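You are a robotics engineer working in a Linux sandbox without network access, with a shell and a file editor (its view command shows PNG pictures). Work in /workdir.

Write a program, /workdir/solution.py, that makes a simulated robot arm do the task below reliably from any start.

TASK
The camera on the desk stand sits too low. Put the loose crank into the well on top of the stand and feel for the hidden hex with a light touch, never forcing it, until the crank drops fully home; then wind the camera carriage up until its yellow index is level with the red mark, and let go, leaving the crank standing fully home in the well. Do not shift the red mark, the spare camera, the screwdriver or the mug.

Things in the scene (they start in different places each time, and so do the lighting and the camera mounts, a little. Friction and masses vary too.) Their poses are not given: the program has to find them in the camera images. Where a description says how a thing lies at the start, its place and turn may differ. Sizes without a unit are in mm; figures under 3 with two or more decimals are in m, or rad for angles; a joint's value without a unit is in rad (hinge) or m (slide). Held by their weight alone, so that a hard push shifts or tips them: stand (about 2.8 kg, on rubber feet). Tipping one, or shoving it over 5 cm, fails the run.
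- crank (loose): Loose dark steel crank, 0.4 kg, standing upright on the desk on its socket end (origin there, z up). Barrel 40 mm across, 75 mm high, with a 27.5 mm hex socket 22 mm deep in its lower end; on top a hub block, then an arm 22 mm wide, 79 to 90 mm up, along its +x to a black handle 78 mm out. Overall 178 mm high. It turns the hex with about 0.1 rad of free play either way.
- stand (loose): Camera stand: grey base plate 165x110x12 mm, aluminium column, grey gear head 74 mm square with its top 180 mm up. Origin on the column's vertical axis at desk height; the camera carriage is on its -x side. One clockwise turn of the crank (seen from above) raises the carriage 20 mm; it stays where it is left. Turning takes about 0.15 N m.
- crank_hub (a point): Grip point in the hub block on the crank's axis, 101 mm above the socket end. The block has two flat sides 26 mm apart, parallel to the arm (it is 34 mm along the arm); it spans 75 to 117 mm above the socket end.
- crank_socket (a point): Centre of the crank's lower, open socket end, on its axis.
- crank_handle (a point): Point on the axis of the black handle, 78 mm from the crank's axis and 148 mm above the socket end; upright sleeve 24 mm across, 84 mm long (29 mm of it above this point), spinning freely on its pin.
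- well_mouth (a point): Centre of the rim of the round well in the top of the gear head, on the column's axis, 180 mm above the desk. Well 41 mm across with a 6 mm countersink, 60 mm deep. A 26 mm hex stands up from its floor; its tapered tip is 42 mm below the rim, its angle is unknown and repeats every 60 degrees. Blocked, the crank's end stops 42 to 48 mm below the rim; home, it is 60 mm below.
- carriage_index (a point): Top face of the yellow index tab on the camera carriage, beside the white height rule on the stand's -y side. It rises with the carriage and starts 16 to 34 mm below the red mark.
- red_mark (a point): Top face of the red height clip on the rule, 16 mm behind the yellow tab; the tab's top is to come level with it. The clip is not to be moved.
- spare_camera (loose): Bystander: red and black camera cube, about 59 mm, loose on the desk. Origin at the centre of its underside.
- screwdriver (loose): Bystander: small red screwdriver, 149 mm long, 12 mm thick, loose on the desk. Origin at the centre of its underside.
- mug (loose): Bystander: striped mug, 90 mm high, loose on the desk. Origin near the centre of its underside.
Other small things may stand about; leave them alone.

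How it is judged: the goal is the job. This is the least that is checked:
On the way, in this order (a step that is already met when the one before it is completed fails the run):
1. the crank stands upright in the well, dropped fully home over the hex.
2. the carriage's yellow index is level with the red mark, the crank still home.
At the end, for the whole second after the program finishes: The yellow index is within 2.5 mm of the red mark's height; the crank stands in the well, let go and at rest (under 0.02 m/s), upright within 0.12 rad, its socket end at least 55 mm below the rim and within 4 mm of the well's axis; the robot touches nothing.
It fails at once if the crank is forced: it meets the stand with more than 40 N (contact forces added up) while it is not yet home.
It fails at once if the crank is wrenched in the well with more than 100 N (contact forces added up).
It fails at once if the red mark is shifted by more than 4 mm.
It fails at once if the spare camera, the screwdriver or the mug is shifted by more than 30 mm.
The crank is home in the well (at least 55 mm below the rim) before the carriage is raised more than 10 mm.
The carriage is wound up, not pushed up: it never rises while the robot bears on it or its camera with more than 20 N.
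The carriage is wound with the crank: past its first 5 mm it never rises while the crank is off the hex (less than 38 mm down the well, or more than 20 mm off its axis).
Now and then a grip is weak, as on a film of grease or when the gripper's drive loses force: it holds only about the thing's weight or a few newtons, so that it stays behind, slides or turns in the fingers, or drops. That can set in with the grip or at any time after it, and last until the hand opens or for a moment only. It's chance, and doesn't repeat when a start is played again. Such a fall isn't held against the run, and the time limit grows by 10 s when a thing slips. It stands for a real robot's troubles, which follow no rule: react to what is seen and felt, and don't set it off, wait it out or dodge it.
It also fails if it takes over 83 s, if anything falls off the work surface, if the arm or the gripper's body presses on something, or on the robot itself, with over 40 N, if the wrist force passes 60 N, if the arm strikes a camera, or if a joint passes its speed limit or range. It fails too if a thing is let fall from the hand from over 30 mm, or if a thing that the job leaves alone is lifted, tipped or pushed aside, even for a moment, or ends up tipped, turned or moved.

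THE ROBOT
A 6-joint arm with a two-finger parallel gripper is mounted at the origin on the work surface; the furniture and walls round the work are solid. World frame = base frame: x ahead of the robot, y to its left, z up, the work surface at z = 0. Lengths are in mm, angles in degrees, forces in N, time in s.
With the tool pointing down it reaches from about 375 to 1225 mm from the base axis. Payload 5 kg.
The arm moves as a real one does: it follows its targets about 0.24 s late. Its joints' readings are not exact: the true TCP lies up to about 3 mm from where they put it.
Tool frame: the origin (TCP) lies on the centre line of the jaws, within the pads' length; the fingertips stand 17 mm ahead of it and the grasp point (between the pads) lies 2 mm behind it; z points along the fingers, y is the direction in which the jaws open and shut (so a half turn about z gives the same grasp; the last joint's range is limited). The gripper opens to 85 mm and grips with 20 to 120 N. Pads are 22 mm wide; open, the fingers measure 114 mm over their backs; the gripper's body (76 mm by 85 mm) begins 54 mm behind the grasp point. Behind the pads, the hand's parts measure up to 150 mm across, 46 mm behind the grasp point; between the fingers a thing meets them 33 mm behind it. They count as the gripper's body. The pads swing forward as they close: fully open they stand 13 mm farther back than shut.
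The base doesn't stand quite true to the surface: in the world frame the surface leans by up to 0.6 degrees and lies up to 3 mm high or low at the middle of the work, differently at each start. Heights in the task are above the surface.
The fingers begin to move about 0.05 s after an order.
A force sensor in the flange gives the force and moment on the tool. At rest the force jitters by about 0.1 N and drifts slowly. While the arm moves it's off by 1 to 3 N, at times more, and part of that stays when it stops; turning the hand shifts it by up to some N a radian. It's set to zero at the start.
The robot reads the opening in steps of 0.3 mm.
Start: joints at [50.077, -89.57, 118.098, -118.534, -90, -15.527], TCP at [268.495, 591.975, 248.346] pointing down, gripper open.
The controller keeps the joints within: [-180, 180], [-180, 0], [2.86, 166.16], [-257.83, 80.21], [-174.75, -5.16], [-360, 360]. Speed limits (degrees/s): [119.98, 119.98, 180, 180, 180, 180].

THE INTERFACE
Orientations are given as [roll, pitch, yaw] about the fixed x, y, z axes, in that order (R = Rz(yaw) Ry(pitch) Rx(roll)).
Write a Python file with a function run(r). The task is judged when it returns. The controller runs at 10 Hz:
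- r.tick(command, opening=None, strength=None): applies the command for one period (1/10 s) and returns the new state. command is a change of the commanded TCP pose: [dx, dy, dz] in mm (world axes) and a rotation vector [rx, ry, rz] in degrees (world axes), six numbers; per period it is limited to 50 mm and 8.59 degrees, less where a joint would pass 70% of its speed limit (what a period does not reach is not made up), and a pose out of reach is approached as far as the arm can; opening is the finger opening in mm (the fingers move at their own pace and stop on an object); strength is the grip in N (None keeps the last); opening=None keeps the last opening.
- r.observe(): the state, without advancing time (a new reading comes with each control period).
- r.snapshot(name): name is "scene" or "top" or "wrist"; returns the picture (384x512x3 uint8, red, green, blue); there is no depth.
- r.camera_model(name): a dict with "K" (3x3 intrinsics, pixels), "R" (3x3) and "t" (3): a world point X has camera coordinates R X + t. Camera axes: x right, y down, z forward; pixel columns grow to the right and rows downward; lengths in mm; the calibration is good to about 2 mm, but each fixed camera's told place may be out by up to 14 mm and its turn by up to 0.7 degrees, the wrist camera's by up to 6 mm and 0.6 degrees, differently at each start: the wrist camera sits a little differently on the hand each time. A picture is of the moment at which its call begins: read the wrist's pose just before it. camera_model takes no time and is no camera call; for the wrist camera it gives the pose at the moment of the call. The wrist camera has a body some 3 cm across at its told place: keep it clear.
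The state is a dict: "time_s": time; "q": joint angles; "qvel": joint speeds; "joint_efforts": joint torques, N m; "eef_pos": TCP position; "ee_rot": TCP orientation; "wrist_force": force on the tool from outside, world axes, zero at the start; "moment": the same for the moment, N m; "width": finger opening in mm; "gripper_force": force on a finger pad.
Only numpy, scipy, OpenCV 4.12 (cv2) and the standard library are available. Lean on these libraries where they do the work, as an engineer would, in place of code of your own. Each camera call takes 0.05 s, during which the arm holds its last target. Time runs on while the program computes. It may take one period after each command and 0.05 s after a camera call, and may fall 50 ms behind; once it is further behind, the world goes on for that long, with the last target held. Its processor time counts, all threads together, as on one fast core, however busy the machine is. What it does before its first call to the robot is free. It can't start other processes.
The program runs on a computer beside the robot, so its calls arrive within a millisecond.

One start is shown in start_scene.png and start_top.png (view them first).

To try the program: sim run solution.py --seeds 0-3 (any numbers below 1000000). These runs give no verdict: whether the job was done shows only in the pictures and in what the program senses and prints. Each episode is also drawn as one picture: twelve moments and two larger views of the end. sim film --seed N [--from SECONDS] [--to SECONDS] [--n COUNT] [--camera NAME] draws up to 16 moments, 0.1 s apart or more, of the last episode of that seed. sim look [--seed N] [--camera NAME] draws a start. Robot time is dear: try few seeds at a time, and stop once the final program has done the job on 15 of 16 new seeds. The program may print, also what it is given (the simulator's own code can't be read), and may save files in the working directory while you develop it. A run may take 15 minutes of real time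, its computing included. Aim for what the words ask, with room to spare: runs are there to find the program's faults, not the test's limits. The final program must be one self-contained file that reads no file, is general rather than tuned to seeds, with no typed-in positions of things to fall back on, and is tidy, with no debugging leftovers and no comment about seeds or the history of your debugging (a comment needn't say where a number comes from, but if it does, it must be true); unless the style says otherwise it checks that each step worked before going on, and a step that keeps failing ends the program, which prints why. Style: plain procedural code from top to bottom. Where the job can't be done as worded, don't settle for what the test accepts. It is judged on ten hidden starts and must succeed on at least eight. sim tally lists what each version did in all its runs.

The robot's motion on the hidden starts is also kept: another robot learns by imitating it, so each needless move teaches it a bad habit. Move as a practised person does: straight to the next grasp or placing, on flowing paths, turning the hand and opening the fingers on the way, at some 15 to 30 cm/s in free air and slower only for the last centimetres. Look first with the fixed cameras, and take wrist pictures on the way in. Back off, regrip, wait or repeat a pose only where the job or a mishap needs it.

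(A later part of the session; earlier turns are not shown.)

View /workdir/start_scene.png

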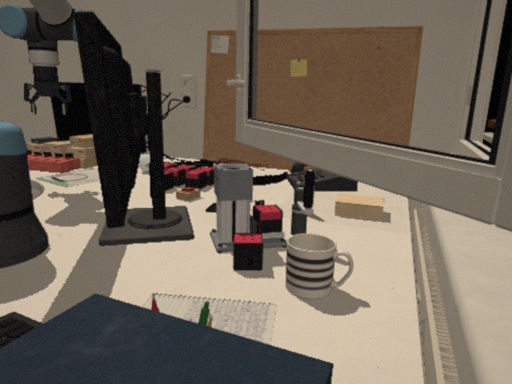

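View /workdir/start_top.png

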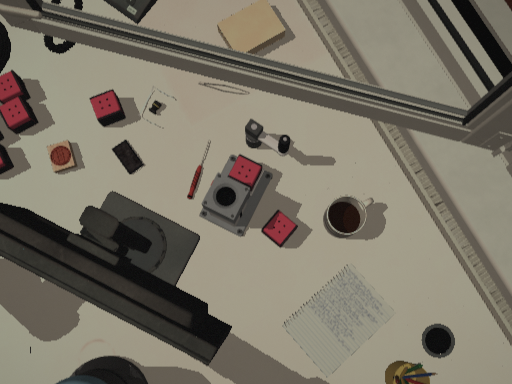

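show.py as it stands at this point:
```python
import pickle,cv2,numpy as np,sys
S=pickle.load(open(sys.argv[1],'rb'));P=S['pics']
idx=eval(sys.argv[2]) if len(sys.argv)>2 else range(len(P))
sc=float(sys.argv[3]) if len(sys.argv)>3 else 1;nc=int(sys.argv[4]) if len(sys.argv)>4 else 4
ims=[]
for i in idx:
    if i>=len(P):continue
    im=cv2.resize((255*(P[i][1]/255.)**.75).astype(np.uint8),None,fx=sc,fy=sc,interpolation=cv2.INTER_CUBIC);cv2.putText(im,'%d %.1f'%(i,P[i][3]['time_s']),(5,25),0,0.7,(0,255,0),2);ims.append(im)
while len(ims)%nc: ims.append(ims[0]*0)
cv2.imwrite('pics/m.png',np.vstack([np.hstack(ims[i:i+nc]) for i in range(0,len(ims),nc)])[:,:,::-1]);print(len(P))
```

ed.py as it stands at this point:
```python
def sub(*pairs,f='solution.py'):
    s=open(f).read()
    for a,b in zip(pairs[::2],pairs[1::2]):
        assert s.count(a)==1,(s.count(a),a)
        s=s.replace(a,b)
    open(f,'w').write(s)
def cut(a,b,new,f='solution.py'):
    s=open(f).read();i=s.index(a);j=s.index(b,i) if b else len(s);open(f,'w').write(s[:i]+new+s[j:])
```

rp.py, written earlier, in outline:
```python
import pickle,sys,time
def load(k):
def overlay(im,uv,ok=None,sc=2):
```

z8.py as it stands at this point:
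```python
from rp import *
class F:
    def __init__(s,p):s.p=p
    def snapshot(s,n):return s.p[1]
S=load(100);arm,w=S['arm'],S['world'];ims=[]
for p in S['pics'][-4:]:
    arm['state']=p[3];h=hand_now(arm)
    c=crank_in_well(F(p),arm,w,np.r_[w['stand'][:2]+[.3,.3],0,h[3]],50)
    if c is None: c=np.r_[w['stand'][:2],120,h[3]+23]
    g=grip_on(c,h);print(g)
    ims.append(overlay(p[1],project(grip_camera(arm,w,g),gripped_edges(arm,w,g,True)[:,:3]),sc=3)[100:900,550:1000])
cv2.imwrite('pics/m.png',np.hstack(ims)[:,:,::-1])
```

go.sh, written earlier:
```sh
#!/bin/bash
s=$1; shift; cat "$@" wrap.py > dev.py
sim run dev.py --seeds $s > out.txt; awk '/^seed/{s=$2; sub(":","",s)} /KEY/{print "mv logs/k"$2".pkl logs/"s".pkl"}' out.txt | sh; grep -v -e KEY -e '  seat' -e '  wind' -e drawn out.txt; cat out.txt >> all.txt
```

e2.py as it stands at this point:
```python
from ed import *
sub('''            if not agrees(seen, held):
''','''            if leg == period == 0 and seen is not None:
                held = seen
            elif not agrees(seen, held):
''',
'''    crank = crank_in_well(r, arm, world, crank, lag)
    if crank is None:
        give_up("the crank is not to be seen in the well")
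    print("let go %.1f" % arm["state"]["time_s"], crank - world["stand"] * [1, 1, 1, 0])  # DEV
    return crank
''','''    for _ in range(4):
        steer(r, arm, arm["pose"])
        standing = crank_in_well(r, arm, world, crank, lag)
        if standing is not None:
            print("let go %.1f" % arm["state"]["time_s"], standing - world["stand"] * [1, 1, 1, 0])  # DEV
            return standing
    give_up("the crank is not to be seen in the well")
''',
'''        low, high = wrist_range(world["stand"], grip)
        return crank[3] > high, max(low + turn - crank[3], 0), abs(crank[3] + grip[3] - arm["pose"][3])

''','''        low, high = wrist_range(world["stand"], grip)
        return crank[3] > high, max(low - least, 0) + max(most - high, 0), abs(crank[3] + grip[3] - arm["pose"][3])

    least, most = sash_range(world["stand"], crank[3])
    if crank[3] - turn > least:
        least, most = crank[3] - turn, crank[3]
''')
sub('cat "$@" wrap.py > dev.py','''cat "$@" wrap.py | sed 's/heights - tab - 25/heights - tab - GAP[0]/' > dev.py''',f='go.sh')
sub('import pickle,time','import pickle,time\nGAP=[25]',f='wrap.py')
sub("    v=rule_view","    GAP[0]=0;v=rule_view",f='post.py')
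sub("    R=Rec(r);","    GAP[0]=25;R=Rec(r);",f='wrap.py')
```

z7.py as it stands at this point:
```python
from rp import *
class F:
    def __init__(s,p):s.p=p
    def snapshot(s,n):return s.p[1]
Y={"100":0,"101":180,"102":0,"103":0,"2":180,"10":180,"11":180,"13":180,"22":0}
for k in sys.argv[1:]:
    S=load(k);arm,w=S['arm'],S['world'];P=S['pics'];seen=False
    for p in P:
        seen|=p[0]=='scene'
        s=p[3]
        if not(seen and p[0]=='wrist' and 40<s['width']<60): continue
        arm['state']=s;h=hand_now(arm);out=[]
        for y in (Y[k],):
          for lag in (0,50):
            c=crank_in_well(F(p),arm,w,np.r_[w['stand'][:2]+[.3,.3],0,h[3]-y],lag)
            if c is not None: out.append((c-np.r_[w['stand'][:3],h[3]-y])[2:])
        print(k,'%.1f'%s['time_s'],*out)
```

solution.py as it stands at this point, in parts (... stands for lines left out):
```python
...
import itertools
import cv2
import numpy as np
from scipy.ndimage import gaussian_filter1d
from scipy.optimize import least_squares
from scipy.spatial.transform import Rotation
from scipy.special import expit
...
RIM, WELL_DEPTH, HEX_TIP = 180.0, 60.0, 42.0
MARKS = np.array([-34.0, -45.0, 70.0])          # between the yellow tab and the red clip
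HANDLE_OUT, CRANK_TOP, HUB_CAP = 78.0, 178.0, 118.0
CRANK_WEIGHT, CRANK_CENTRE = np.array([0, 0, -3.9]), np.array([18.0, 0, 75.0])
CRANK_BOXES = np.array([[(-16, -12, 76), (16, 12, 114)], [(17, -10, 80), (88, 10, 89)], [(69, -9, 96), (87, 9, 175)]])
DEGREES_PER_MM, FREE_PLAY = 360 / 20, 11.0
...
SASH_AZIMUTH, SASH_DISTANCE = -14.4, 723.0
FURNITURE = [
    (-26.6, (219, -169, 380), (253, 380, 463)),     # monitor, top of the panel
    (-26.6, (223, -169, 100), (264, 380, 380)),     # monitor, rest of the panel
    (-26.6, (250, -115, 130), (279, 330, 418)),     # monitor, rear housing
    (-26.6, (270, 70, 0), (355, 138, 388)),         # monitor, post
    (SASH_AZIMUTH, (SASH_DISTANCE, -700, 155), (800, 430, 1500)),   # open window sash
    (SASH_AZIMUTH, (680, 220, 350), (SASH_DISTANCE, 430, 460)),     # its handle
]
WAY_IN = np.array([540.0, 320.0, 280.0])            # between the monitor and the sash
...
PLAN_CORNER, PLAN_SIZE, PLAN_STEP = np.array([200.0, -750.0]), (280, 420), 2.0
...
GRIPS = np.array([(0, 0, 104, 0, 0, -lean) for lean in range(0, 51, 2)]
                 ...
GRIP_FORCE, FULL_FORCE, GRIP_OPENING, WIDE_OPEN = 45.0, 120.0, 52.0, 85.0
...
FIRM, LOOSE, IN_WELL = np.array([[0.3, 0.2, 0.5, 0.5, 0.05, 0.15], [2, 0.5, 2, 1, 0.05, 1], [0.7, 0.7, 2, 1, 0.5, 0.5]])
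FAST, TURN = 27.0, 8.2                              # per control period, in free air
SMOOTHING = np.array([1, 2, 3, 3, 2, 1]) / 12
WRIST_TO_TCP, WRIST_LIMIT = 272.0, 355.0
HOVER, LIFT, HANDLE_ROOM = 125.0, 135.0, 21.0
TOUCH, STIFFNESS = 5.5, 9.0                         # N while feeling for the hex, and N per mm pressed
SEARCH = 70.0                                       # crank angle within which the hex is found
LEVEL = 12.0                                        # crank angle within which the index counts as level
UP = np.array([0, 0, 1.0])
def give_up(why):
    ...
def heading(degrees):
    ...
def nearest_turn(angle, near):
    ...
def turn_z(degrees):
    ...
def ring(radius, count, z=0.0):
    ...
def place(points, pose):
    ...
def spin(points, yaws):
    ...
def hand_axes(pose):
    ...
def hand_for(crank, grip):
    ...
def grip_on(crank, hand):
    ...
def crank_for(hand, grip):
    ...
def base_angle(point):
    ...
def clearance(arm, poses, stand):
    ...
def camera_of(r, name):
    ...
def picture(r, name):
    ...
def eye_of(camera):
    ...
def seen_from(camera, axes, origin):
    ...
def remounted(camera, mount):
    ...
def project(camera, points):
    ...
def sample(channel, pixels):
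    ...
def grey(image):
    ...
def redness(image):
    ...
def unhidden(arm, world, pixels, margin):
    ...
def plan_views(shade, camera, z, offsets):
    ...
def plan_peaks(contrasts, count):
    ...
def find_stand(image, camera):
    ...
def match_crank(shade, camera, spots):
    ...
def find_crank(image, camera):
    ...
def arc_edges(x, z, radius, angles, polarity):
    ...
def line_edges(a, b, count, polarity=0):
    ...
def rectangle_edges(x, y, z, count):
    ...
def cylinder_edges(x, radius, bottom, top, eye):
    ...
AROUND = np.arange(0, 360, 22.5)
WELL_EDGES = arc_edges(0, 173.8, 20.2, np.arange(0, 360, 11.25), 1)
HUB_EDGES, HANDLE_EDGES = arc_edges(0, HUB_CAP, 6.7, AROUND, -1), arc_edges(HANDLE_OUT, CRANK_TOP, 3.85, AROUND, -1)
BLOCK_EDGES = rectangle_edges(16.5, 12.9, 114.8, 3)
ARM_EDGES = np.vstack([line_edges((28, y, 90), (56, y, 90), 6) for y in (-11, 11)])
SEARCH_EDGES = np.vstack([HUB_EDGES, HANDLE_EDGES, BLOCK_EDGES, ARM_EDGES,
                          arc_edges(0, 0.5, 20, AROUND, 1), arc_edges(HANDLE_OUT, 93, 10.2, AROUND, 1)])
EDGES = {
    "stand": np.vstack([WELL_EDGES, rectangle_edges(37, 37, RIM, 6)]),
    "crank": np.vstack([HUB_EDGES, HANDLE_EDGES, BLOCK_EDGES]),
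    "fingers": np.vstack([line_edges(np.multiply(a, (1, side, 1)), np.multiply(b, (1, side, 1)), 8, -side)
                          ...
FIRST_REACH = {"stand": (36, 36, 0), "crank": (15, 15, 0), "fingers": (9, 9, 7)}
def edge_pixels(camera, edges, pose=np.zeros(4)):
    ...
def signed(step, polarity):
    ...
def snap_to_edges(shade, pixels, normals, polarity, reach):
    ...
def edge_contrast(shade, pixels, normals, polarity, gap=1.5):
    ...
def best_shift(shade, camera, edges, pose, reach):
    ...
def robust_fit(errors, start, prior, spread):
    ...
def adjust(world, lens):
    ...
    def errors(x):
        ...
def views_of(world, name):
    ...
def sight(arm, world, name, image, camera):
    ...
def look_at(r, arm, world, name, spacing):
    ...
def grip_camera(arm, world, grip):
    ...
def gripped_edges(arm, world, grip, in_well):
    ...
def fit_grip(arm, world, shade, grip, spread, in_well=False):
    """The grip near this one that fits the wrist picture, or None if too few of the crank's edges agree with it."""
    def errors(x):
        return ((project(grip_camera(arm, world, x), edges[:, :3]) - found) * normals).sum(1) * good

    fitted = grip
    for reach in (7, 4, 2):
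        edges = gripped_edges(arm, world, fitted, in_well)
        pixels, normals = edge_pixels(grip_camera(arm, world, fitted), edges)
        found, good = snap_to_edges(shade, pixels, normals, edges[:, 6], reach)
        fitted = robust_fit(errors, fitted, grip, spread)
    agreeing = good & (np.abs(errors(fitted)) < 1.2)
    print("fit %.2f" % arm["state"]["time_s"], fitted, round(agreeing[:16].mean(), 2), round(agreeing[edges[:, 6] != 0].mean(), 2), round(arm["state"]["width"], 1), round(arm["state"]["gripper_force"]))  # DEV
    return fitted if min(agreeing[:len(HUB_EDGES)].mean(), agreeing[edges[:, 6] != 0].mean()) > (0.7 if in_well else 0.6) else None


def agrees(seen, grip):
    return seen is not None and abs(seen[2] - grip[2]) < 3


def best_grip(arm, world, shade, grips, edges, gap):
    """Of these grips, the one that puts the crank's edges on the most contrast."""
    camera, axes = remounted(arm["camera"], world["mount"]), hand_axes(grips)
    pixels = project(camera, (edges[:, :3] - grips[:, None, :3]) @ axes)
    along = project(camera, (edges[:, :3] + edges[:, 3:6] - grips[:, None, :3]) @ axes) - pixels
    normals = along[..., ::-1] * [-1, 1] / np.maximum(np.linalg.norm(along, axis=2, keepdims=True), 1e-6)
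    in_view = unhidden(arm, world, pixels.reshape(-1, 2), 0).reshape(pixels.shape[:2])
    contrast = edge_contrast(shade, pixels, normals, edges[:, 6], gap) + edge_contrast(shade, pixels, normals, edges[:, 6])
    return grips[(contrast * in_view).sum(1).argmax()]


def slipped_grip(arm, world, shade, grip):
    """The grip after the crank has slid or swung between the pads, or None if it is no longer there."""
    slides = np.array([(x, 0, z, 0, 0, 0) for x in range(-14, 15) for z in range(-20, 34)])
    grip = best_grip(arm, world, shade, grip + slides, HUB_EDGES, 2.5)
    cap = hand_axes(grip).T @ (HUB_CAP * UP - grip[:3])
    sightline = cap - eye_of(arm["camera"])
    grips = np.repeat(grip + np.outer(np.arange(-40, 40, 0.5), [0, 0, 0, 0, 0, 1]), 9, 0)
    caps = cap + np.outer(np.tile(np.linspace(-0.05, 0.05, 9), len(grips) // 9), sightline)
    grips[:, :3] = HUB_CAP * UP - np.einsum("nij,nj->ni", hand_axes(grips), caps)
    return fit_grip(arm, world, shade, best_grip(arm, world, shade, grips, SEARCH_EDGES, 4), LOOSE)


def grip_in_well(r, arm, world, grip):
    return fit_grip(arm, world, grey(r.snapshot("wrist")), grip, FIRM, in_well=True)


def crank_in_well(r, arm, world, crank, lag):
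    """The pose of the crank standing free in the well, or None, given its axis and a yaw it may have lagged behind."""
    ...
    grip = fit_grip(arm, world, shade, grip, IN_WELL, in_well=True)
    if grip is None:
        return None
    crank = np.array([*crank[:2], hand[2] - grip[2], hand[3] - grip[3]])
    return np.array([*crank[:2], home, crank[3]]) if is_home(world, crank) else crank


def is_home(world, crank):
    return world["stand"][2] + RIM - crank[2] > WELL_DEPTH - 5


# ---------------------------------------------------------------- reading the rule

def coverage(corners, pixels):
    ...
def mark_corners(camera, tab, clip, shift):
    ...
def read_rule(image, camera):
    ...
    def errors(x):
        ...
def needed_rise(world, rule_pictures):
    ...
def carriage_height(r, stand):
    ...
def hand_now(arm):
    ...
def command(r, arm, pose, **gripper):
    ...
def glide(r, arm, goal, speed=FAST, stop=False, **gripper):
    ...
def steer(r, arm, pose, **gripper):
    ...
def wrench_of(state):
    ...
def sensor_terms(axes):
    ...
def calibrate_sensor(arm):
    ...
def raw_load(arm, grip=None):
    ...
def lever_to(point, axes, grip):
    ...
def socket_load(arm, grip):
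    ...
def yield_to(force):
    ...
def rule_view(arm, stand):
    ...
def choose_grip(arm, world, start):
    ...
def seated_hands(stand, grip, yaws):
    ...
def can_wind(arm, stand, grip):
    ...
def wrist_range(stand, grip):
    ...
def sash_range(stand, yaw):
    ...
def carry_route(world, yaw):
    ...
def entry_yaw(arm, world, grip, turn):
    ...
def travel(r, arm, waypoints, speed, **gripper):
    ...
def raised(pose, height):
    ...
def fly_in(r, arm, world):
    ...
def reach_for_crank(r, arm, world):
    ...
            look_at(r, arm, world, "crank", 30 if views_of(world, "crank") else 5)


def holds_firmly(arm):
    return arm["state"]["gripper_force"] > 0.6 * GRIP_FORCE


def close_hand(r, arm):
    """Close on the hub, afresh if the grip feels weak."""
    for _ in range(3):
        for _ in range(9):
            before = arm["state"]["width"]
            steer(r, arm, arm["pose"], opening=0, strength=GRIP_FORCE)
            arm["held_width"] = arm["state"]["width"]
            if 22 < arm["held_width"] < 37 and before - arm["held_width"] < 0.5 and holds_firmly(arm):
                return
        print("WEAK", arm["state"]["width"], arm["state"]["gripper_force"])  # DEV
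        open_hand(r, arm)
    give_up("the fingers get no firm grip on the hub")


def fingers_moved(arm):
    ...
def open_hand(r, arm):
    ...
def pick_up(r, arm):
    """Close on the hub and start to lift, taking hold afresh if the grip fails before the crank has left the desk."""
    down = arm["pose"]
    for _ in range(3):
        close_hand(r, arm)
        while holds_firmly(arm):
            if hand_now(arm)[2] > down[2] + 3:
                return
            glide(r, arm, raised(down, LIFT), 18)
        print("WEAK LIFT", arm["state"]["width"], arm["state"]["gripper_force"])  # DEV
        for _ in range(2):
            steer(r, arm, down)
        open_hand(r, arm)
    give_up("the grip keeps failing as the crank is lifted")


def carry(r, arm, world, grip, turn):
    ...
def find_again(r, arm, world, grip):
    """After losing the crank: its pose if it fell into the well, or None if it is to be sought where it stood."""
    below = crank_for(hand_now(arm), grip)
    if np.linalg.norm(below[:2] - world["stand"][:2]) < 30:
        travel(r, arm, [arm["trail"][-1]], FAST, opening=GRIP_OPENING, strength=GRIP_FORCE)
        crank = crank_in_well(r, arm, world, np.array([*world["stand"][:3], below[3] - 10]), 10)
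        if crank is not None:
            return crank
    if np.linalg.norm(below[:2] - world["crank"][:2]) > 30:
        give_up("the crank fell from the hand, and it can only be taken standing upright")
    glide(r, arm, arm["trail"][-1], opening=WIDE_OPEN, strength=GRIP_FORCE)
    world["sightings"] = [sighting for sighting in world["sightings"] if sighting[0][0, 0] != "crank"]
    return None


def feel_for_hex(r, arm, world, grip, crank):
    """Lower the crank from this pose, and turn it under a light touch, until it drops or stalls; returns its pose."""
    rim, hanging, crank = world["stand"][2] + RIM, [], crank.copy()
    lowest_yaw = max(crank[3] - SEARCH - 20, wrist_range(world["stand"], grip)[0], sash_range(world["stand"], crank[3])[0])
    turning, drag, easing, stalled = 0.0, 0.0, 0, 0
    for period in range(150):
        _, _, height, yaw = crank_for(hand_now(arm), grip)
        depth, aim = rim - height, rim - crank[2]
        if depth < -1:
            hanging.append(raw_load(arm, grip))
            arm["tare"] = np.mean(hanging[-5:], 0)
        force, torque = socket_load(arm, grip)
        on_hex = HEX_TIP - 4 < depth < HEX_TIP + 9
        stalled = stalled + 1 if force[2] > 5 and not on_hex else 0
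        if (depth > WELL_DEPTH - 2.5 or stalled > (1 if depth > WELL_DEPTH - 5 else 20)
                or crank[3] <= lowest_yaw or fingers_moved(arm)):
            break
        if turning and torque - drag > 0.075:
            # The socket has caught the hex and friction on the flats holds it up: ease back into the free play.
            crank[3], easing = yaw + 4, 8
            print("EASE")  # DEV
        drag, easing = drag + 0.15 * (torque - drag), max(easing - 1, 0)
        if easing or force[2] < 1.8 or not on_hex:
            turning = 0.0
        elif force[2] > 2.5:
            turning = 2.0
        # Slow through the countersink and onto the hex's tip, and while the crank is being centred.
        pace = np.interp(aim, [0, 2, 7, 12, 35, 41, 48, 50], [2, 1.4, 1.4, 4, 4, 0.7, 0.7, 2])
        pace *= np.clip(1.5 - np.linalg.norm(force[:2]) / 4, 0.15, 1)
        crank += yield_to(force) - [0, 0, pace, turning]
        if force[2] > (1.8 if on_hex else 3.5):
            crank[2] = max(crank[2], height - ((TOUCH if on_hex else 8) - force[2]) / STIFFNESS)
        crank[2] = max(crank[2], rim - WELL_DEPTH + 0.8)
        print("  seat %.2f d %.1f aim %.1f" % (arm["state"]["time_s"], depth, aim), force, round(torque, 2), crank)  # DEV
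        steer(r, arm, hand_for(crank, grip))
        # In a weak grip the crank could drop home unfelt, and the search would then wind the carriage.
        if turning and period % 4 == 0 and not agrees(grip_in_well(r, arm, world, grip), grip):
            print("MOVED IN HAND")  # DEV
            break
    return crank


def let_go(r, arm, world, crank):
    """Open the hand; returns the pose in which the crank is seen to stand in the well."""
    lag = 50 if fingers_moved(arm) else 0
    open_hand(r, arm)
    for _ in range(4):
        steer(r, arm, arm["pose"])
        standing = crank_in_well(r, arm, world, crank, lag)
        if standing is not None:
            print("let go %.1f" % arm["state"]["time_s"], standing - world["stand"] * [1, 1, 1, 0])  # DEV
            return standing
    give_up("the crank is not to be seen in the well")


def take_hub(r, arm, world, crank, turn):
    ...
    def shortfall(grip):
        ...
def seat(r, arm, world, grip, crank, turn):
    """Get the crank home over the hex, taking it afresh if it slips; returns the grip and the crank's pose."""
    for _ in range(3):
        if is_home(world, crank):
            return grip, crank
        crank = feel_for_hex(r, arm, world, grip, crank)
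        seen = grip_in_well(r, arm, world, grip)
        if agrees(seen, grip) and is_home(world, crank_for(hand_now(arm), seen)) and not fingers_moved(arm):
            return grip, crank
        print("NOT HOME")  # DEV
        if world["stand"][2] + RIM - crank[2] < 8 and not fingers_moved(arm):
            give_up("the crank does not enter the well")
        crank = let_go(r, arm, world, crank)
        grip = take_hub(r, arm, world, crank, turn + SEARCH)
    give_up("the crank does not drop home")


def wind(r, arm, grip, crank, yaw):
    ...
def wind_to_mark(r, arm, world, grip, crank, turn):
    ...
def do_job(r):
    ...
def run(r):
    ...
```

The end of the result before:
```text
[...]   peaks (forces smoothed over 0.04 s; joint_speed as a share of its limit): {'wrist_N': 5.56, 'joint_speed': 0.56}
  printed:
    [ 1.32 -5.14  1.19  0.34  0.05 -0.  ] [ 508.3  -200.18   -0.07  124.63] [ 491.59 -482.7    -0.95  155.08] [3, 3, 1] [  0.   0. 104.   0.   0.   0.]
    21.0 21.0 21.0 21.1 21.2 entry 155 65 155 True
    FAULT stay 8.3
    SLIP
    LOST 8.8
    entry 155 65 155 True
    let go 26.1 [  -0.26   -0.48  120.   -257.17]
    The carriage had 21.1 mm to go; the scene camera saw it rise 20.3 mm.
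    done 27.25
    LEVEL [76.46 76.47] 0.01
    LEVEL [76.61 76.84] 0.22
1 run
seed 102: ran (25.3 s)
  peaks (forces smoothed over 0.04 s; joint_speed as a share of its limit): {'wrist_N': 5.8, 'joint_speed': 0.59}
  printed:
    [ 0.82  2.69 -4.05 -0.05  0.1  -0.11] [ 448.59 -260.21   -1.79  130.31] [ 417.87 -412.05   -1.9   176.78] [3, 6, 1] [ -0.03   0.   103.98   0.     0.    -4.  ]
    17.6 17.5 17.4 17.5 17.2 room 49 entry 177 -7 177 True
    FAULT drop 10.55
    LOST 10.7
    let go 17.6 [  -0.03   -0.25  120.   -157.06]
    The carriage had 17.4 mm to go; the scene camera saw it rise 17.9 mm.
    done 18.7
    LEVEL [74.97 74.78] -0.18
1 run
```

```bash
cd /workdir && for m in slide:104 yaw:102 swing:104; do echo "MODE='${m%:*}';SW=25.9" > mode.py; ./go.sh ${m#*:} solution.py mode.py fault.py post.py | grep -v " grip "; cp out.txt out_${m%:*}.txt; done; grep -A25 FAULT out_swing.txt | cut -c1-120
```

```text
seed 104: ran (17.05 s)
  peaks (forces smoothed over 0.04 s; joint_speed as a share of its limit): {'wrist_N': 5.56, 'joint_speed': 0.56}
  printed:
    [ 1.32 -5.14  1.19  0.34  0.05 -0.  ] [ 508.3  -200.18   -0.07  124.63] [ 491.59 -482.7    -0.95  155.08] [3, 3, 1] [  0.   0. 104.   0.   0.   0.]
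    21.0 21.0 21.0 21.1 21.2 entry 155 65 155 True
    FAULT slide 14.55
    MOVED IN HAND
    NOT HOME
    Stopped: the crank is not to be seen in the well
1 run
seed 102: ran (31.5 s)
  peaks (forces smoothed over 0.04 s; joint_speed as a share of its limit): {'wrist_N': 5.8, 'joint_speed': 0.59}
  printed:
    [ 0.82  2.69 -4.05 -0.05  0.1  -0.11] [ 448.59 -260.21   -1.79  130.31] [ 417.87 -412.05   -1.9   176.78] [3, 6, 1] [ -0.03   0.   103.98   0.     0.    -4.  ]
    17.6 17.5 17.4 17.5 17.2 room 49 entry 177 -7 177 True
    FAULT yaw 16.3
    let go 17.0 [ -0.38   0.04 120.   109.01]
    let go 23.9 [  -0.1    -0.1   120.   -147.15]
    The carriage had 17.4 mm to go; the scene camera saw it rise 17.3 mm.
    done 25.0
    LEVEL [74.41 74.78] 0.37
1 run
seed 104: ran (33.65 s)
  peaks (forces smoothed over 0.04 s; joint_speed as a share of its limit): {'wrist_N': 7.71, 'joint_speed': 0.56}
  printed:
    [ 1.32 -5.14  1.19  0.34  0.05 -0.  ] [ 508.3  -200.18   -0.07  124.63] [ 491.59 -482.7    -0.95  155.08] [3, 3, 1] [  0.   0. 104.   0.   0.   0.]
    21.0 21.0 21.0 21.1 21.2 entry 155 65 155 True
    FAULT swing 9.45
      F 25.799999999999997 5.703148618340492
      F 25.799999999999997 4.914359450340271
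      F 25.799999999999997 4.896584898233414
      F 25.799999999999997 4.905819967389107
      F 24.252 118.46795082092285
    let go 23.2 [  -0.29   -0.31  120.   -258.8 ]
    The carriage had 21.1 mm to go; the scene camera saw it rise 20.5 mm.
    done 24.4
    LEVEL [77.31 77.16] -0.15
    LEVEL [77.21 77.21] -0.0
1 run
    FAULT swing 9.45
      F 25.799999999999997 5.703148618340492
    fit 9.55 [ -1.06   0.12 103.38  -0.47  -0.05   0.25] 0.88 0.82 25.8 6
      F 25.799999999999997 4.914359450340271
      F 25.799999999999997 4.896584898233414
    fit 9.80 [ -1.05   0.12 103.37  -0.47  -0.05   0.23] 0.88 0.82 25.8 5
      F 25.799999999999997 4.905819967389107
      F 24.252 118.46795082092285
    fit 10.05 [ -1.1    0.15 103.72  -0.49  -0.06   0.29] 0.81 0.84 24.3 118
    fit 10.40 [ -1.09   0.14 103.69  -0.48  -0.05   0.28] 0.81 0.82 24.3 119
    fit 10.65 [ -1.13   0.16 103.69  -0.49  -0.04   0.32] 0.75 0.8 24.3 119
    fit 11.00 [ -1.25   0.08 103.67  -0.52  -0.08   0.42] 0.94 0.9 24.3 119
    fit 11.25 [ -1.1    0.17 103.72  -0.48  -0.04   0.29] 0.88 0.88 24.3 119
    fit 11.50 [ -1.2    0.14 103.72  -0.51  -0.05   0.37] 1.0 0.92 24.3 119
    fit 11.75 [ -1.22   0.11 103.7   -0.51  -0.07   0.39] 1.0 0.88 24.3 119
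      seat 11.90 d -11.2 aim -10.0 [-0. -0.  0.] 0.0 [ 508.2  -200.17  187.92  155.09]
      seat 12.05 d -10.0 aim -8.0 [-0.02 -0.01 -0.08] -0.01 [ 508.2  -200.17  185.92  155.09]
      seat 12.15 d -9.2 aim -6.0 [ 0.01 -0.01 -0.24] -0.0 [ 508.2  -200.17  183.92  155.09]
      seat 12.25 d -7.7 aim -4.0 [-0.03  0.   -0.46] 0.0 [ 508.2  -200.17  181.92  155.09]
      seat 12.35 d -6.0 aim -2.0 [0.03 0.02 0.68] -0.01 [ 508.2  -200.17  179.92  155.09]
      seat 12.45 d -4.1 aim 0.0 [-0.03  0.    0.52] 0.02 [ 508.2  -200.17  177.92  155.09]
      seat 12.55 d -2.1 aim 2.0 [0.02 0.02 0.32] 0.01 [ 508.2  -200.17  176.52  155.09]
      seat 12.65 d -0.2 aim 3.4 [0.04 0.01 0.16] 0.01 [ 508.2  -200.17  175.12  155.09]
      seat 12.75 d 1.6 aim 4.8 [-0.   -0.01  0.09] 0.01 [ 508.2  -200.17  173.72  155.09]
      seat 12.85 d 3.3 aim 6.2 [-0.01 -0.03  0.01] -0.01 [ 508.2  -200.17  172.32  155.09]
      seat 12.95 d 4.7 aim 7.6 [ 0.   -0.02  0.02] -0.01 [ 508.2  -200.17  170.61  155.09]
```

```bash
cd /workdir && grep -A35 FAULT out_slide.txt | cut -c1-120; echo "MODE='slide';SW=25.9" > mode.py; ./go.sh 104 solution.py mode.py fault.py post.py | tail -3; python show.py logs/104.pkl "range(-8,0)" 0.9 4
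```

View /workdir/pics/m.png

```text
    FAULT slide 14.55
      seat 14.65 d 44.2 aim 43.7 [-0.05  0.03  5.23] -0.01 [ 508.16 -200.15  135.68  151.09]
      seat 14.75 d 44.3 aim 44.2 [-0.07  0.03  4.35] -0.01 [ 508.16 -200.15  135.48  149.09]
    fit 14.85 [ -2.56   0.05 104.92  -1.03  -0.09   0.25] 0.62 0.32 25.3 45
    MOVED IN HAND
    fit 14.85 [ -2.45  -0.03 104.94  -1.06  -0.1    0.3 ] 0.56 0.32 25.3 45
    NOT HOME
    fit 15.25 [ -4.7    1.01 102.83 -16.38  -0.79   0.63] 1.0 0.59 52.1 0
    fit 15.40 [ -4.49   1.15 103.03 -15.44   0.37   0.79] 1.0 0.66 52.1 0
    fit 15.55 [ -4.69   0.98 102.89 -16.39  -0.78   0.66] 1.0 0.66 52.1 0
    fit 15.70 [ -4.51   1.05 103.31 -16.31  -0.61   0.59] 0.88 0.59 52.1 0
    Stopped: the crank is not to be seen in the well
seed 104 drawn, picture: /workdir/pics/film_62_104.png
1 run
    NOT HOME
    Stopped: the crank is not to be seen in the well
1 run
33
```

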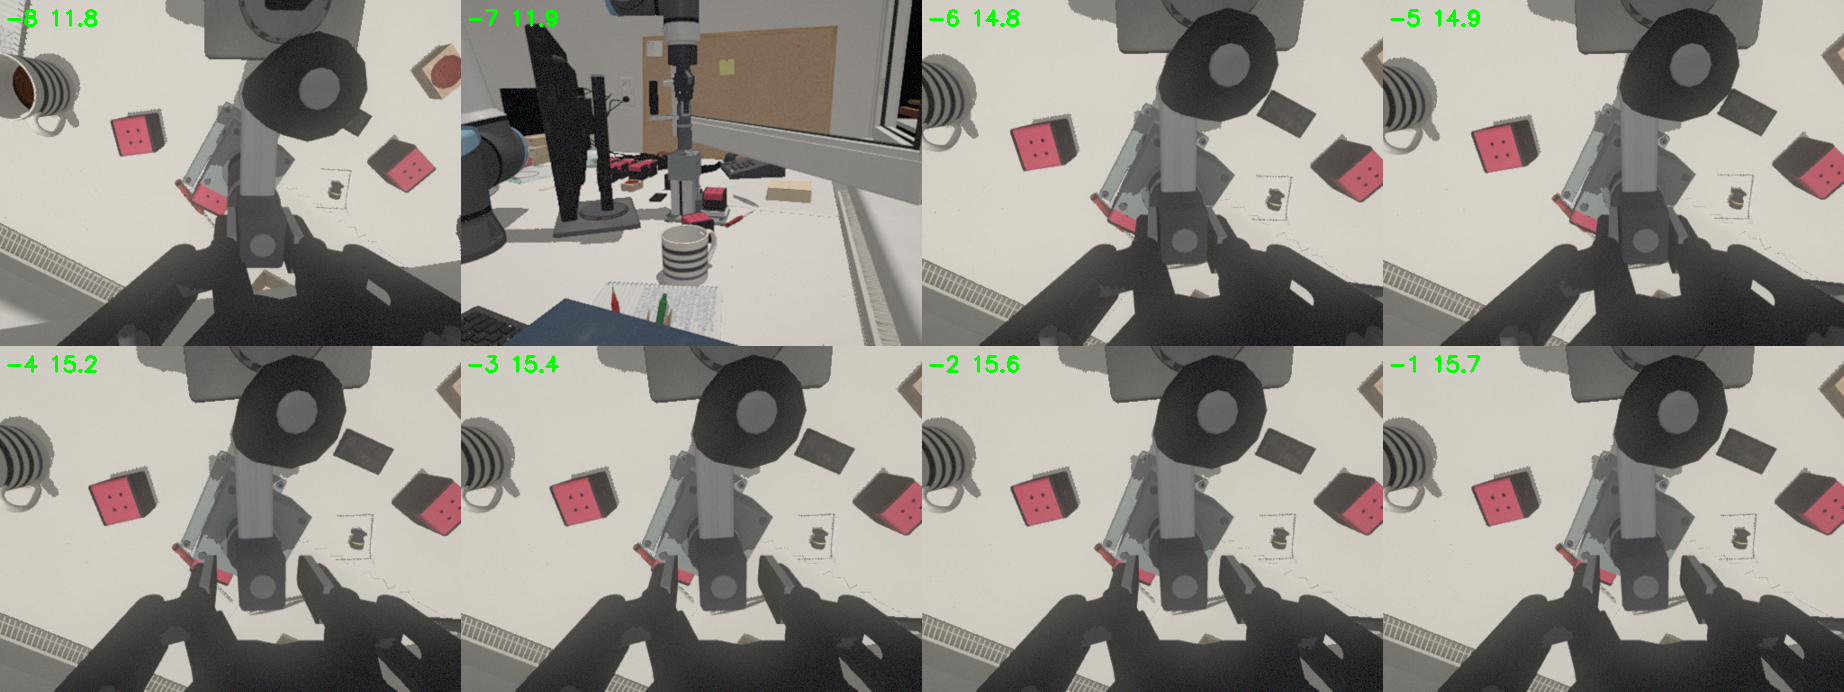

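```bash
cd /workdir && cat > e6.py <<'E'
from ed import *
cut("def grip_in_well","def is_home",'''def leaned(grips, degrees):
    """The same hand poses relative to a crank that leans in the well, towards its handle, by this angle."""
    lean, pivot = Rotation.from_euler("y", -degrees, degrees=True), 25 * UP
    angles = (lean * Rotation.from_euler("ZXY", grips[:, 3:], degrees=True)).as_euler("ZXY", degrees=True)
    return np.column_stack([lean.apply(grips[:, :3] - pivot) + pivot, nearest_turn(angles, grips[:, 3:])])


def grip_in_well(r, arm, world, crank, lag=0):
    """The hand's pose relative to a crank standing in the well at about this pose, but at any depth, or None."""
    shade, hand, grips = grey(r.snapshot("wrist")), hand_now(arm), []
    heights = world["stand"][2] + RIM - WELL_DEPTH + np.arange(-3, 24, 0.5)
    by_height = np.array([grip_on([*crank[:2], z, crank[3]], hand) for z in heights])
    by_yaw = np.array([grip_on([*crank[:3], crank[3] + turn], hand) for turn in np.arange(-11, 16 + lag, 0.6)])
    for lean in np.arange(-0.6, 3.1, 0.6):
        by_yaw[:, 2] = by_height[best_fitting(arm, world, shade, leaned(by_height, lean), HUB_EDGES, 2.5), 2]
        grips.extend(leaned(by_yaw, lean))
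    best = best_fitting(arm, world, shade, np.array(grips), np.vstack([HANDLE_EDGES, BLOCK_EDGES, ARM_EDGES]), 4)
    return fit_grip(arm, world, shade, grips[best], IN_WELL, in_well=True)


def crank_in_well(r, arm, world, crank, lag):
    """The pose of the crank standing free in the well, or None, given its axis and a yaw it may have lagged behind."""
    for _ in range(4):
        steer(r, arm, arm["pose"])
        grip = grip_in_well(r, arm, world, crank, lag)
        if grip is not None:
            crank = np.append(crank[:2], crank_for(hand_now(arm), grip)[2:])
            if is_home(world, crank):
                crank[2] = world["stand"][2] + RIM - WELL_DEPTH
            return crank
    return None


def still_held(r, arm, world, grip):
    """Whether the crank in the well is still where this grip has it."""
    return not fingers_moved(arm) and agrees(fit_grip(arm, world, grey(r.snapshot("wrist")), grip, FIRM, True), grip)


''')
sub('''def best_grip(arm, world, shade, grips, edges, gap):
    """Of these grips, the one that puts the crank's edges on the most contrast."""''',
'''def best_fitting(arm, world, shade, grips, edges, gap):
    """Which of these grips puts the crank's edges on the most contrast."""''',
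'return grips[(contrast * in_view).sum(1).argmax()]','return (contrast * in_view).sum(1).argmax()',
'    grip = best_grip(arm, world, shade, grip + slides, HUB_EDGES, 2.5)','    grip = grip + slides[best_fitting(arm, world, shade, grip + slides, HUB_EDGES, 2.5)]',
'best_grip(arm, world, shade, grips, SEARCH_EDGES, 4), LOOSE','grips[best_fitting(arm, world, shade, grips, SEARCH_EDGES, 4)], LOOSE',
'not agrees(grip_in_well(r, arm, world, grip), grip):','not still_held(r, arm, world, grip):',
'''        seen = grip_in_well(r, arm, world, grip)
        if agrees(seen, grip) and is_home(world, crank_for(hand_now(arm), seen)) and not fingers_moved(arm):''',
'''        if is_home(world, crank_for(hand_now(arm), grip)) and still_held(r, arm, world, grip):''',
'''    for _ in range(4):
        steer(r, arm, arm["pose"])
        standing = crank_in_well(r, arm, world, crank, lag)
        if standing is not None:
            print("let go %.1f" % arm["state"]["time_s"], standing - world["stand"] * [1, 1, 1, 0])  # DEV
            return standing
    give_up("the crank is not to be seen in the well")
''','''    crank = crank_in_well(r, arm, world, crank, lag)
    if crank is None:
        give_up("the crank is not to be seen in the well")
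    print("let go %.1f" % arm["state"]["time_s"], crank - world["stand"] * [1, 1, 1, 0])  # DEV
    return crank
''',
'''    close_hand(r, arm)
    return grip
''','''    close_hand(r, arm)
    # On the hex's tip the crank leans, and has to be righted before it can drop.
    seen = None if is_home(world, crank) else grip_in_well(r, arm, world, crank)
    return grip if seen is None else seen
''')
sub("c=crank_in_well(F(p),arm,w,np.r_[w['stand'][:2]+[.3,.3],0,h[3]-y],lag)","t=time.process_time();c=grip_in_well(F(p),arm,w,np.r_[w['stand'][:2]+[.3,.3],0,h[3]-y],lag);t=time.process_time()-t",
"out.append((c-np.r_[w['stand'][:3],h[3]-y])[2:])","out.append(np.r_[(crank_for(h,c)-np.r_[w['stand'][:3],h[3]-y])[2:],t])",'Y={','Y={"104":0,"18":0,',f='z7.py')
E
python e6.py; python z7.py 104 100 101 102 103 2 10 11 13 22 18 | awk 'NR%3!=1'
```

```text
fit 15.25 [ -4.16   0.04 102.75  -3.89  -0.41  -0.67] 0.88 0.87 52.1 0
104 15.2 [136.24   3.89   0.03] [136.24   3.89   0.03]
fit 15.40 [ -4.08   0.06 102.8   -3.72  -0.07  -0.73] 0.88 0.77 52.1 0
104 15.4 [136.17   3.72   0.02] [136.17   3.72   0.03]
fit 15.55 [ -4.13   0.06 102.78  -3.84  -0.13  -0.68] 0.94 0.79 52.1 0
104 15.6 [136.19   3.84   0.02] [136.19   3.84   0.03]
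fit 15.70 [ -4.07   0.08 102.83  -3.85  -0.14  -0.74] 1.0 0.82 52.1 0
104 15.7 [136.13   3.85   0.02] [136.13   3.85   0.03]
fit 24.35 [ -3.77  -0.66 107.07  -4.95  -0.8   -1.76] 1.0 0.87 51.9 0
100 24.4 [120.2    4.95   0.02] [120.2    4.95   0.03]
fit 16.50 [ -8.96  -0.17 115.75 180.83   0.02 -21.23] 1.0 1.0 45.7 0
101 16.5 [119.27  -0.83   0.02] [119.27  -0.83   0.03]
fit 23.85 [ -1.02   1.56 104.09 177.11   0.04   0.33] 1.0 1.0 46.2 0
101 23.9 [120.26   2.89   0.02] [120.26   2.89   0.03]
fit 17.00 [  0.62   0.48 104.24 -24.31   1.01  -3.34] 1.0 0.85 52.1 0
102 17.0 [120.68  24.31   0.03]
fit 23.85 [ -0.72  -0.11 103.    -4.57  -0.41   0.47] 1.0 1.0 51.9 0
102 23.9 [121.25   4.57   0.02] [121.25   4.57   0.03]
fit 15.70 [  0.32   0.91 103.78  -0.22  -0.53 -18.21] 1.0 0.95 51.9 0
103 15.7 [121.03   0.22   0.02] [121.03   0.22   0.03]
fit 25.35 [  0.2   -0.65 103.44  -4.39  -0.36   0.41] 1.0 1.0 51.9 0
103 25.4 [120.71   4.39   0.02] [120.71   4.39   0.03]
fit 17.60 [ -1.24  -0.98 108.86 180.29  -0.28  -9.07] 1.0 1.0 51.9 0
2 17.6 [120.38  -0.29   0.02] [120.38  -0.29   0.03]
fit 45.75 [  0.3   -0.37 105.14 177.6    0.15   0.24] 0.75 0.75 51.9 0
2 45.8 [119.66   2.4    0.02] [119.66   2.4    0.03]
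fit 15.65 [ -7.93  -0.29 115.07 180.9    0.12 -21.93] 1.0 1.0 45.7 0
10 15.7 [120.18  -0.9    0.02] [120.18  -0.9    0.03]
fit 23.20 [ -0.11  -0.98 104.   176.53  -0.09   1.01] 0.88 0.88 45.9 0
10 23.2 [120.39   3.47   0.02] [120.39   3.47   0.03]
fit 16.05 [-10.56   2.13 115.   171.97   0.06 -26.48] 1.0 1.0 45.4 0
11 16.1 [122.73   8.03   0.02] [122.73   8.03   0.03]
fit 22.60 [  1.28   0.17 103.12 176.12   0.1   -0.3 ] 1.0 1.0 46.2 0
11 22.6 [121.32   3.88   0.02] [121.32   3.88   0.03]
fit 17.10 [-11.63  -0.21 114.48 181.93  -0.17 -28.65] 1.0 1.0 45.4 0
13 17.1 [123.15  -1.93   0.02] [123.15  -1.93   0.03]
fit 29.25 [ -1.91  -0.78 105.35 176.98   0.16   1.51] 0.69 0.69 46.2 0
13 29.2
fit 15.35 [ -0.01   0.4  104.18  -0.14  -0.35  -5.98] 1.0 0.95 46.2 0
22 15.3 [120.52   0.14   0.02] [120.52   0.14   0.03]
fit 21.70 [  0.19   0.3  104.19  -4.61  -0.69   0.24] 1.0 1.0 45.9 0
22 21.7 [120.66   4.61   0.02] [120.66   4.61   0.03]
fit 23.05 [  1.97  -0.78 104.82  -5.98   0.04  -7.29] 1.0 0.85 51.9 0
18 23.1 [121.53   5.98   0.02] [121.53   5.98   0.03]
```

```bash
cd /workdir && cat > z8.py <<'E'
from rp import *
class F:
    def __init__(s,p):s.p=p
    def snapshot(s,n):return s.p[1]
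ims=[];ff=fit_grip;last={}
def fit_grip(arm,world,shade,grip,*a,**k): last['g']=grip;return ff(arm,world,shade,grip,*a,**k)
for k,t,y in(('11',16.05,180),('13',17.1,180),('13',29.25,180),('2',45.75,180)):
    S=load(k);arm,w=S['arm'],S['world'];p=[p for p in S['pics'] if abs(p[3]['time_s']-t)<.02][0]
    arm['state']=p[3];h=hand_now(arm)
    g=grip_in_well(F(p),arm,w,np.r_[w['stand'][:2]+[.3,.3],0,h[3]-y]);print(last['g'])
    if g is None:g=last['g']
    ims.append(overlay(p[1],project(grip_camera(arm,w,g),gripped_edges(arm,w,g,True)[:,:3]),sc=3)[450:1152,550:1000])
cv2.imwrite('pics/m.png',np.hstack(ims)[:,:,::-1])
E
python z8.py
```

View /workdir/pics/m.png

```text
fit 16.05 [-10.56   2.13 115.   171.97   0.06 -26.48] 1.0 1.0 45.4 0
Traceback (most recent call last):
  File "/workdir/z8.py", line 10, in <module>
    g=grip_in_well(F(p),arm,w,np.r_[w['stand'][:2]+[.3,.3],0,h[3]-y]);print(last['g'])
                                                                            ~~~~^^^^^
KeyError: 'g'
```

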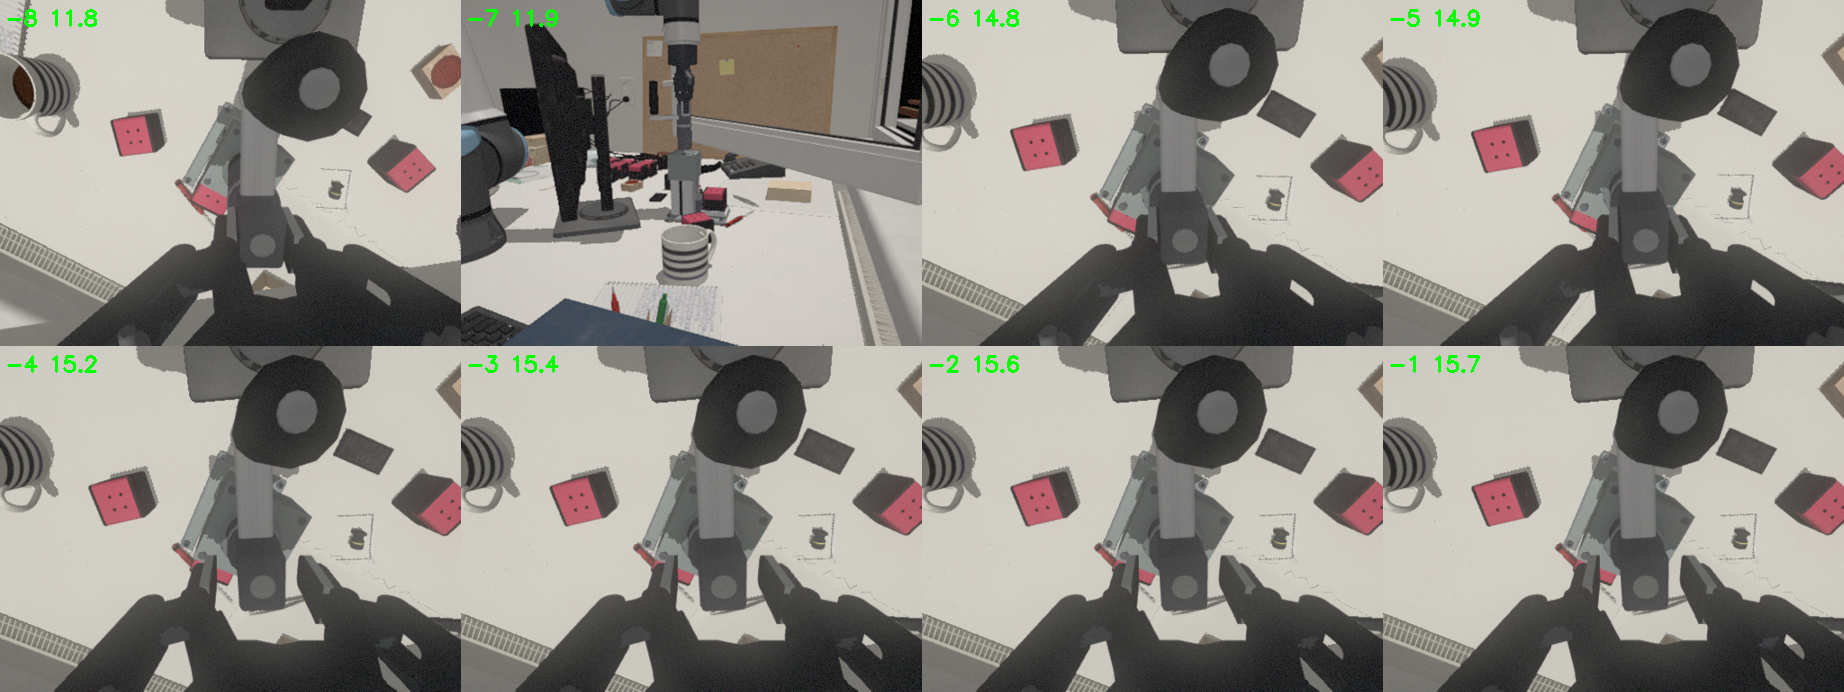

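```bash
cd /workdir && sed -i 's/^for k,t,y in/import rp;rp.fit_grip=fit_grip\nfor k,t,y in/' z8.py && python z8.py
```

View /workdir/pics/m.png

```text
fit 16.05 [-10.56   2.13 115.   171.97   0.06 -26.48] 1.0 1.0 45.4 0
[-10.63   2.07 116.71 169.4   -0.01 -26.35]
fit 17.10 [-11.63  -0.21 114.48 181.93  -0.17 -28.65] 1.0 1.0 45.4 0
[-10.88  -0.94 112.17 184.4   -0.05 -28.88]
fit 29.25 [ -1.91  -0.78 105.35 176.98   0.16   1.51] 0.69 0.69 46.2 0
[ -3.46  -0.45 107.14 177.2   -0.12   2.39]
fit 45.75 [  0.3   -0.37 105.14 177.6    0.15   0.24] 0.75 0.75 51.9 0
[ -2.12  -0.51 107.77 177.2   -0.09   1.79]
```

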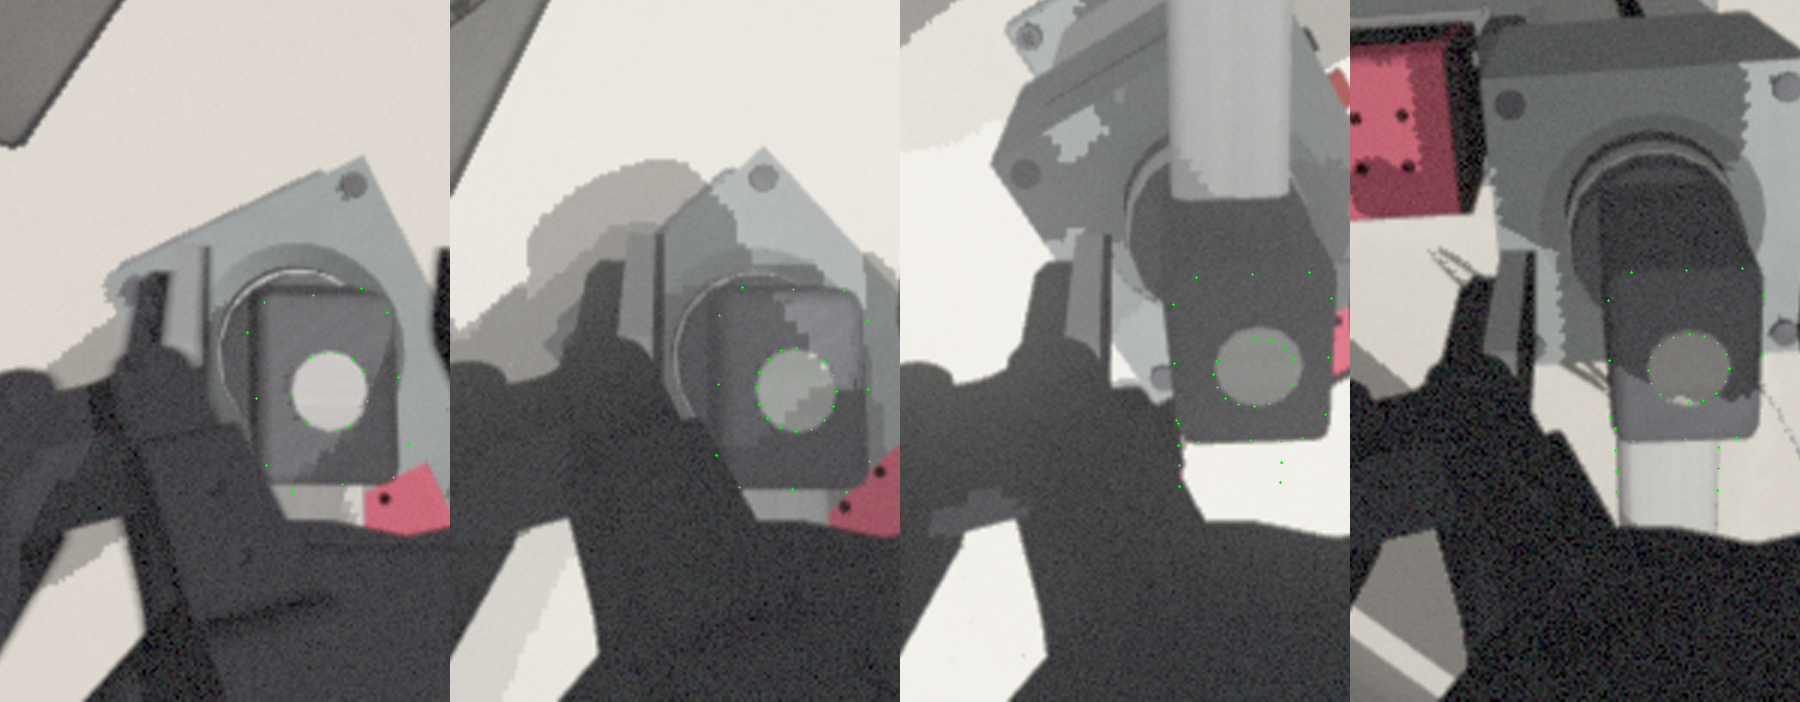

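```bash
cd /workdir && cat > e7.py <<'E'
from ed import *
sub('''    best = best_fitting(arm, world, shade, np.array(grips), np.vstack([HANDLE_EDGES, BLOCK_EDGES, ARM_EDGES]), 4)
''','''    best = best_fitting(arm, world, shade, np.array(grips), np.vstack([EDGES["crank"], ARM_EDGES]), 2.5)
''',
'''    return fitted if min(agreeing[:len(HUB_EDGES)].mean(), agreeing[edges[:, 6] != 0].mean()) > (0.7 if in_well else 0.6) else None
''','''    cap, rest = np.split(agreeing[edges[:, 6] != 0], [len(HUB_EDGES)])
    return fitted if cap.mean() > 0.55 and rest.sum() >= 0.45 * len(rest) - 1 else None
''','np.arange(-11, 16 + lag, 0.6)','np.arange(-4, 8 + lag, 0.6)',
'WELL_DEPTH - 5\n\n','WELL_DEPTH - 6.5\n\n',
'''def let_go(r, arm, world, crank):
    """Open the hand; returns the pose in which the crank is seen to stand in the well."""
    lag = 50 if fingers_moved(arm) else 0
''','''def let_go(r, arm, world, crank):
    """Open the hand; returns the pose in which the crank is seen to stand in the well."""
    lag = 50 if fingers_moved(arm) else 0 if is_home(world, crank) else FREE_PLAY
''','below[3] - 10]), 10)','below[3] - 15]), 25)')
s=open('z7.py').read().replace('for y in (Y[k],):',"for y in ((0 if (k,s['time_s']>20) in (('13',True),) else Y[k]),):");open('z7.py','w').write(s)
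E
python e7.py; python z7.py 104 100 101 102 103 2 10 11 13 22 18 | awk 'NR%3!=1'
```

```text
fit 15.25 [ -4.16   0.04 102.74  -3.9   -0.41  -0.67] 0.88 0.87 52.1 0
104 15.2 [136.25   3.9    0.02] [136.25   3.9    0.03]
fit 15.40 [ -4.09   0.05 102.77  -3.88  -0.25  -0.73] 0.88 0.77 52.1 0
104 15.4 [136.2    3.88   0.02] [136.2    3.88   0.03]
fit 15.55 [ -4.14   0.06 102.77  -3.88  -0.17  -0.67] 0.94 0.79 52.1 0
104 15.6 [136.2    3.88   0.02] [136.2    3.88   0.03]
fit 15.70 [ -4.11   0.06 102.76  -4.07  -0.37  -0.72] 1.0 0.9 52.1 0
104 15.7 [136.21   4.07   0.02] [136.21   4.07   0.03]
fit 24.35 [ -3.78  -0.69 107.05  -4.93  -0.78  -1.75] 1.0 0.9 51.9 0
100 24.4 [120.22   4.93   0.02] [120.22   4.93   0.03]
fit 16.50 [ -8.89  -0.13 115.57 180.8    0.   -21.67] 1.0 1.0 45.7 0
101 16.5 [119.5   -0.8    0.02] [119.5   -0.8    0.03]
fit 23.85 [ -0.75   1.64 103.59 177.21   0.    -0.16] 1.0 1.0 46.2 0
101 23.9 [120.77   2.79   0.02] [120.77   2.79   0.03]
fit 17.00 [  0.62   0.47 104.23 -24.31   1.02  -3.34] 1.0 0.85 52.1 0
102 17.0 [120.69  24.31   0.03]
fit 23.85 [ -0.72  -0.1  103.    -4.56  -0.41   0.46] 1.0 1.0 51.9 0
102 23.9 [121.25   4.56   0.02] [121.25   4.56   0.03]
fit 15.70 [  0.32   0.91 103.78  -0.22  -0.54 -18.22] 1.0 0.95 51.9 0
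103 15.7 [121.03   0.22   0.02] [121.03   0.22   0.03]
fit 25.35 [  0.22  -0.64 103.43  -4.4   -0.37   0.4 ] 1.0 1.0 51.9 0
103 25.4 [120.72   4.4    0.02] [120.72   4.4    0.03]
fit 17.60 [ -1.24  -0.98 108.86 180.31  -0.27  -9.07] 1.0 1.0 51.9 0
2 17.6 [120.39  -0.31   0.02] [120.39  -0.31   0.03]
fit 45.75 [  1.27  -0.   103.58 177.21  -0.13  -0.97] 0.88 0.88 51.9 0
2 45.8 [121.21   2.79   0.02] [121.21   2.79   0.03]
fit 15.65 [ -7.95  -0.38 115.31 181.24   0.32 -21.89] 1.0 1.0 45.7 0
10 15.7 [119.94  -1.24   0.02] [119.94  -1.24   0.03]
fit 23.20 [  1.01  -0.7  102.19 176.58  -0.29  -0.4 ] 1.0 1.0 45.9 0
10 23.2 [122.18   3.42   0.02] [122.18   3.42   0.03]
fit 16.05 [-11.     0.35 116.25 180.57  -0.06 -26.5 ] 1.0 1.0 45.4 0
11 16.1 [121.48  -0.57   0.02] [121.48  -0.57   0.03]
fit 22.60 [  1.6    0.24 102.58 176.15   0.06  -0.71] 1.0 1.0 46.2 0
11 22.6 [121.85   3.85   0.02] [121.85   3.85   0.03]
fit 17.10 [-11.71  -0.3  115.05 181.81  -0.08 -28.08] 1.0 1.0 45.4 0
13 17.1 [122.45  -1.81   0.02] [122.45  -1.81   0.02]
fit 29.25 [ -0.01   0.09 103.01  -2.94  -0.46   0.47] 0.81 0.89 46.2 0
13 29.2 [121.21   2.94   0.02] [121.21   2.94   0.02]
fit 15.35 [ -0.01   0.4  104.18  -0.14  -0.34  -5.98] 1.0 0.95 46.2 0
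22 15.3 [120.52   0.14   0.02] [120.52   0.14   0.02]
fit 21.70 [  0.19   0.31 104.19  -4.61  -0.69   0.24] 1.0 1.0 45.9 0
22 21.7 [120.65   4.61   0.01] [120.65   4.61   0.02]
fit 23.05 [  1.98  -0.76 104.84  -5.99   0.05  -7.3 ] 1.0 0.85 51.9 0
18 23.1 [121.51   5.99   0.02] [121.51   5.99   0.02]
```

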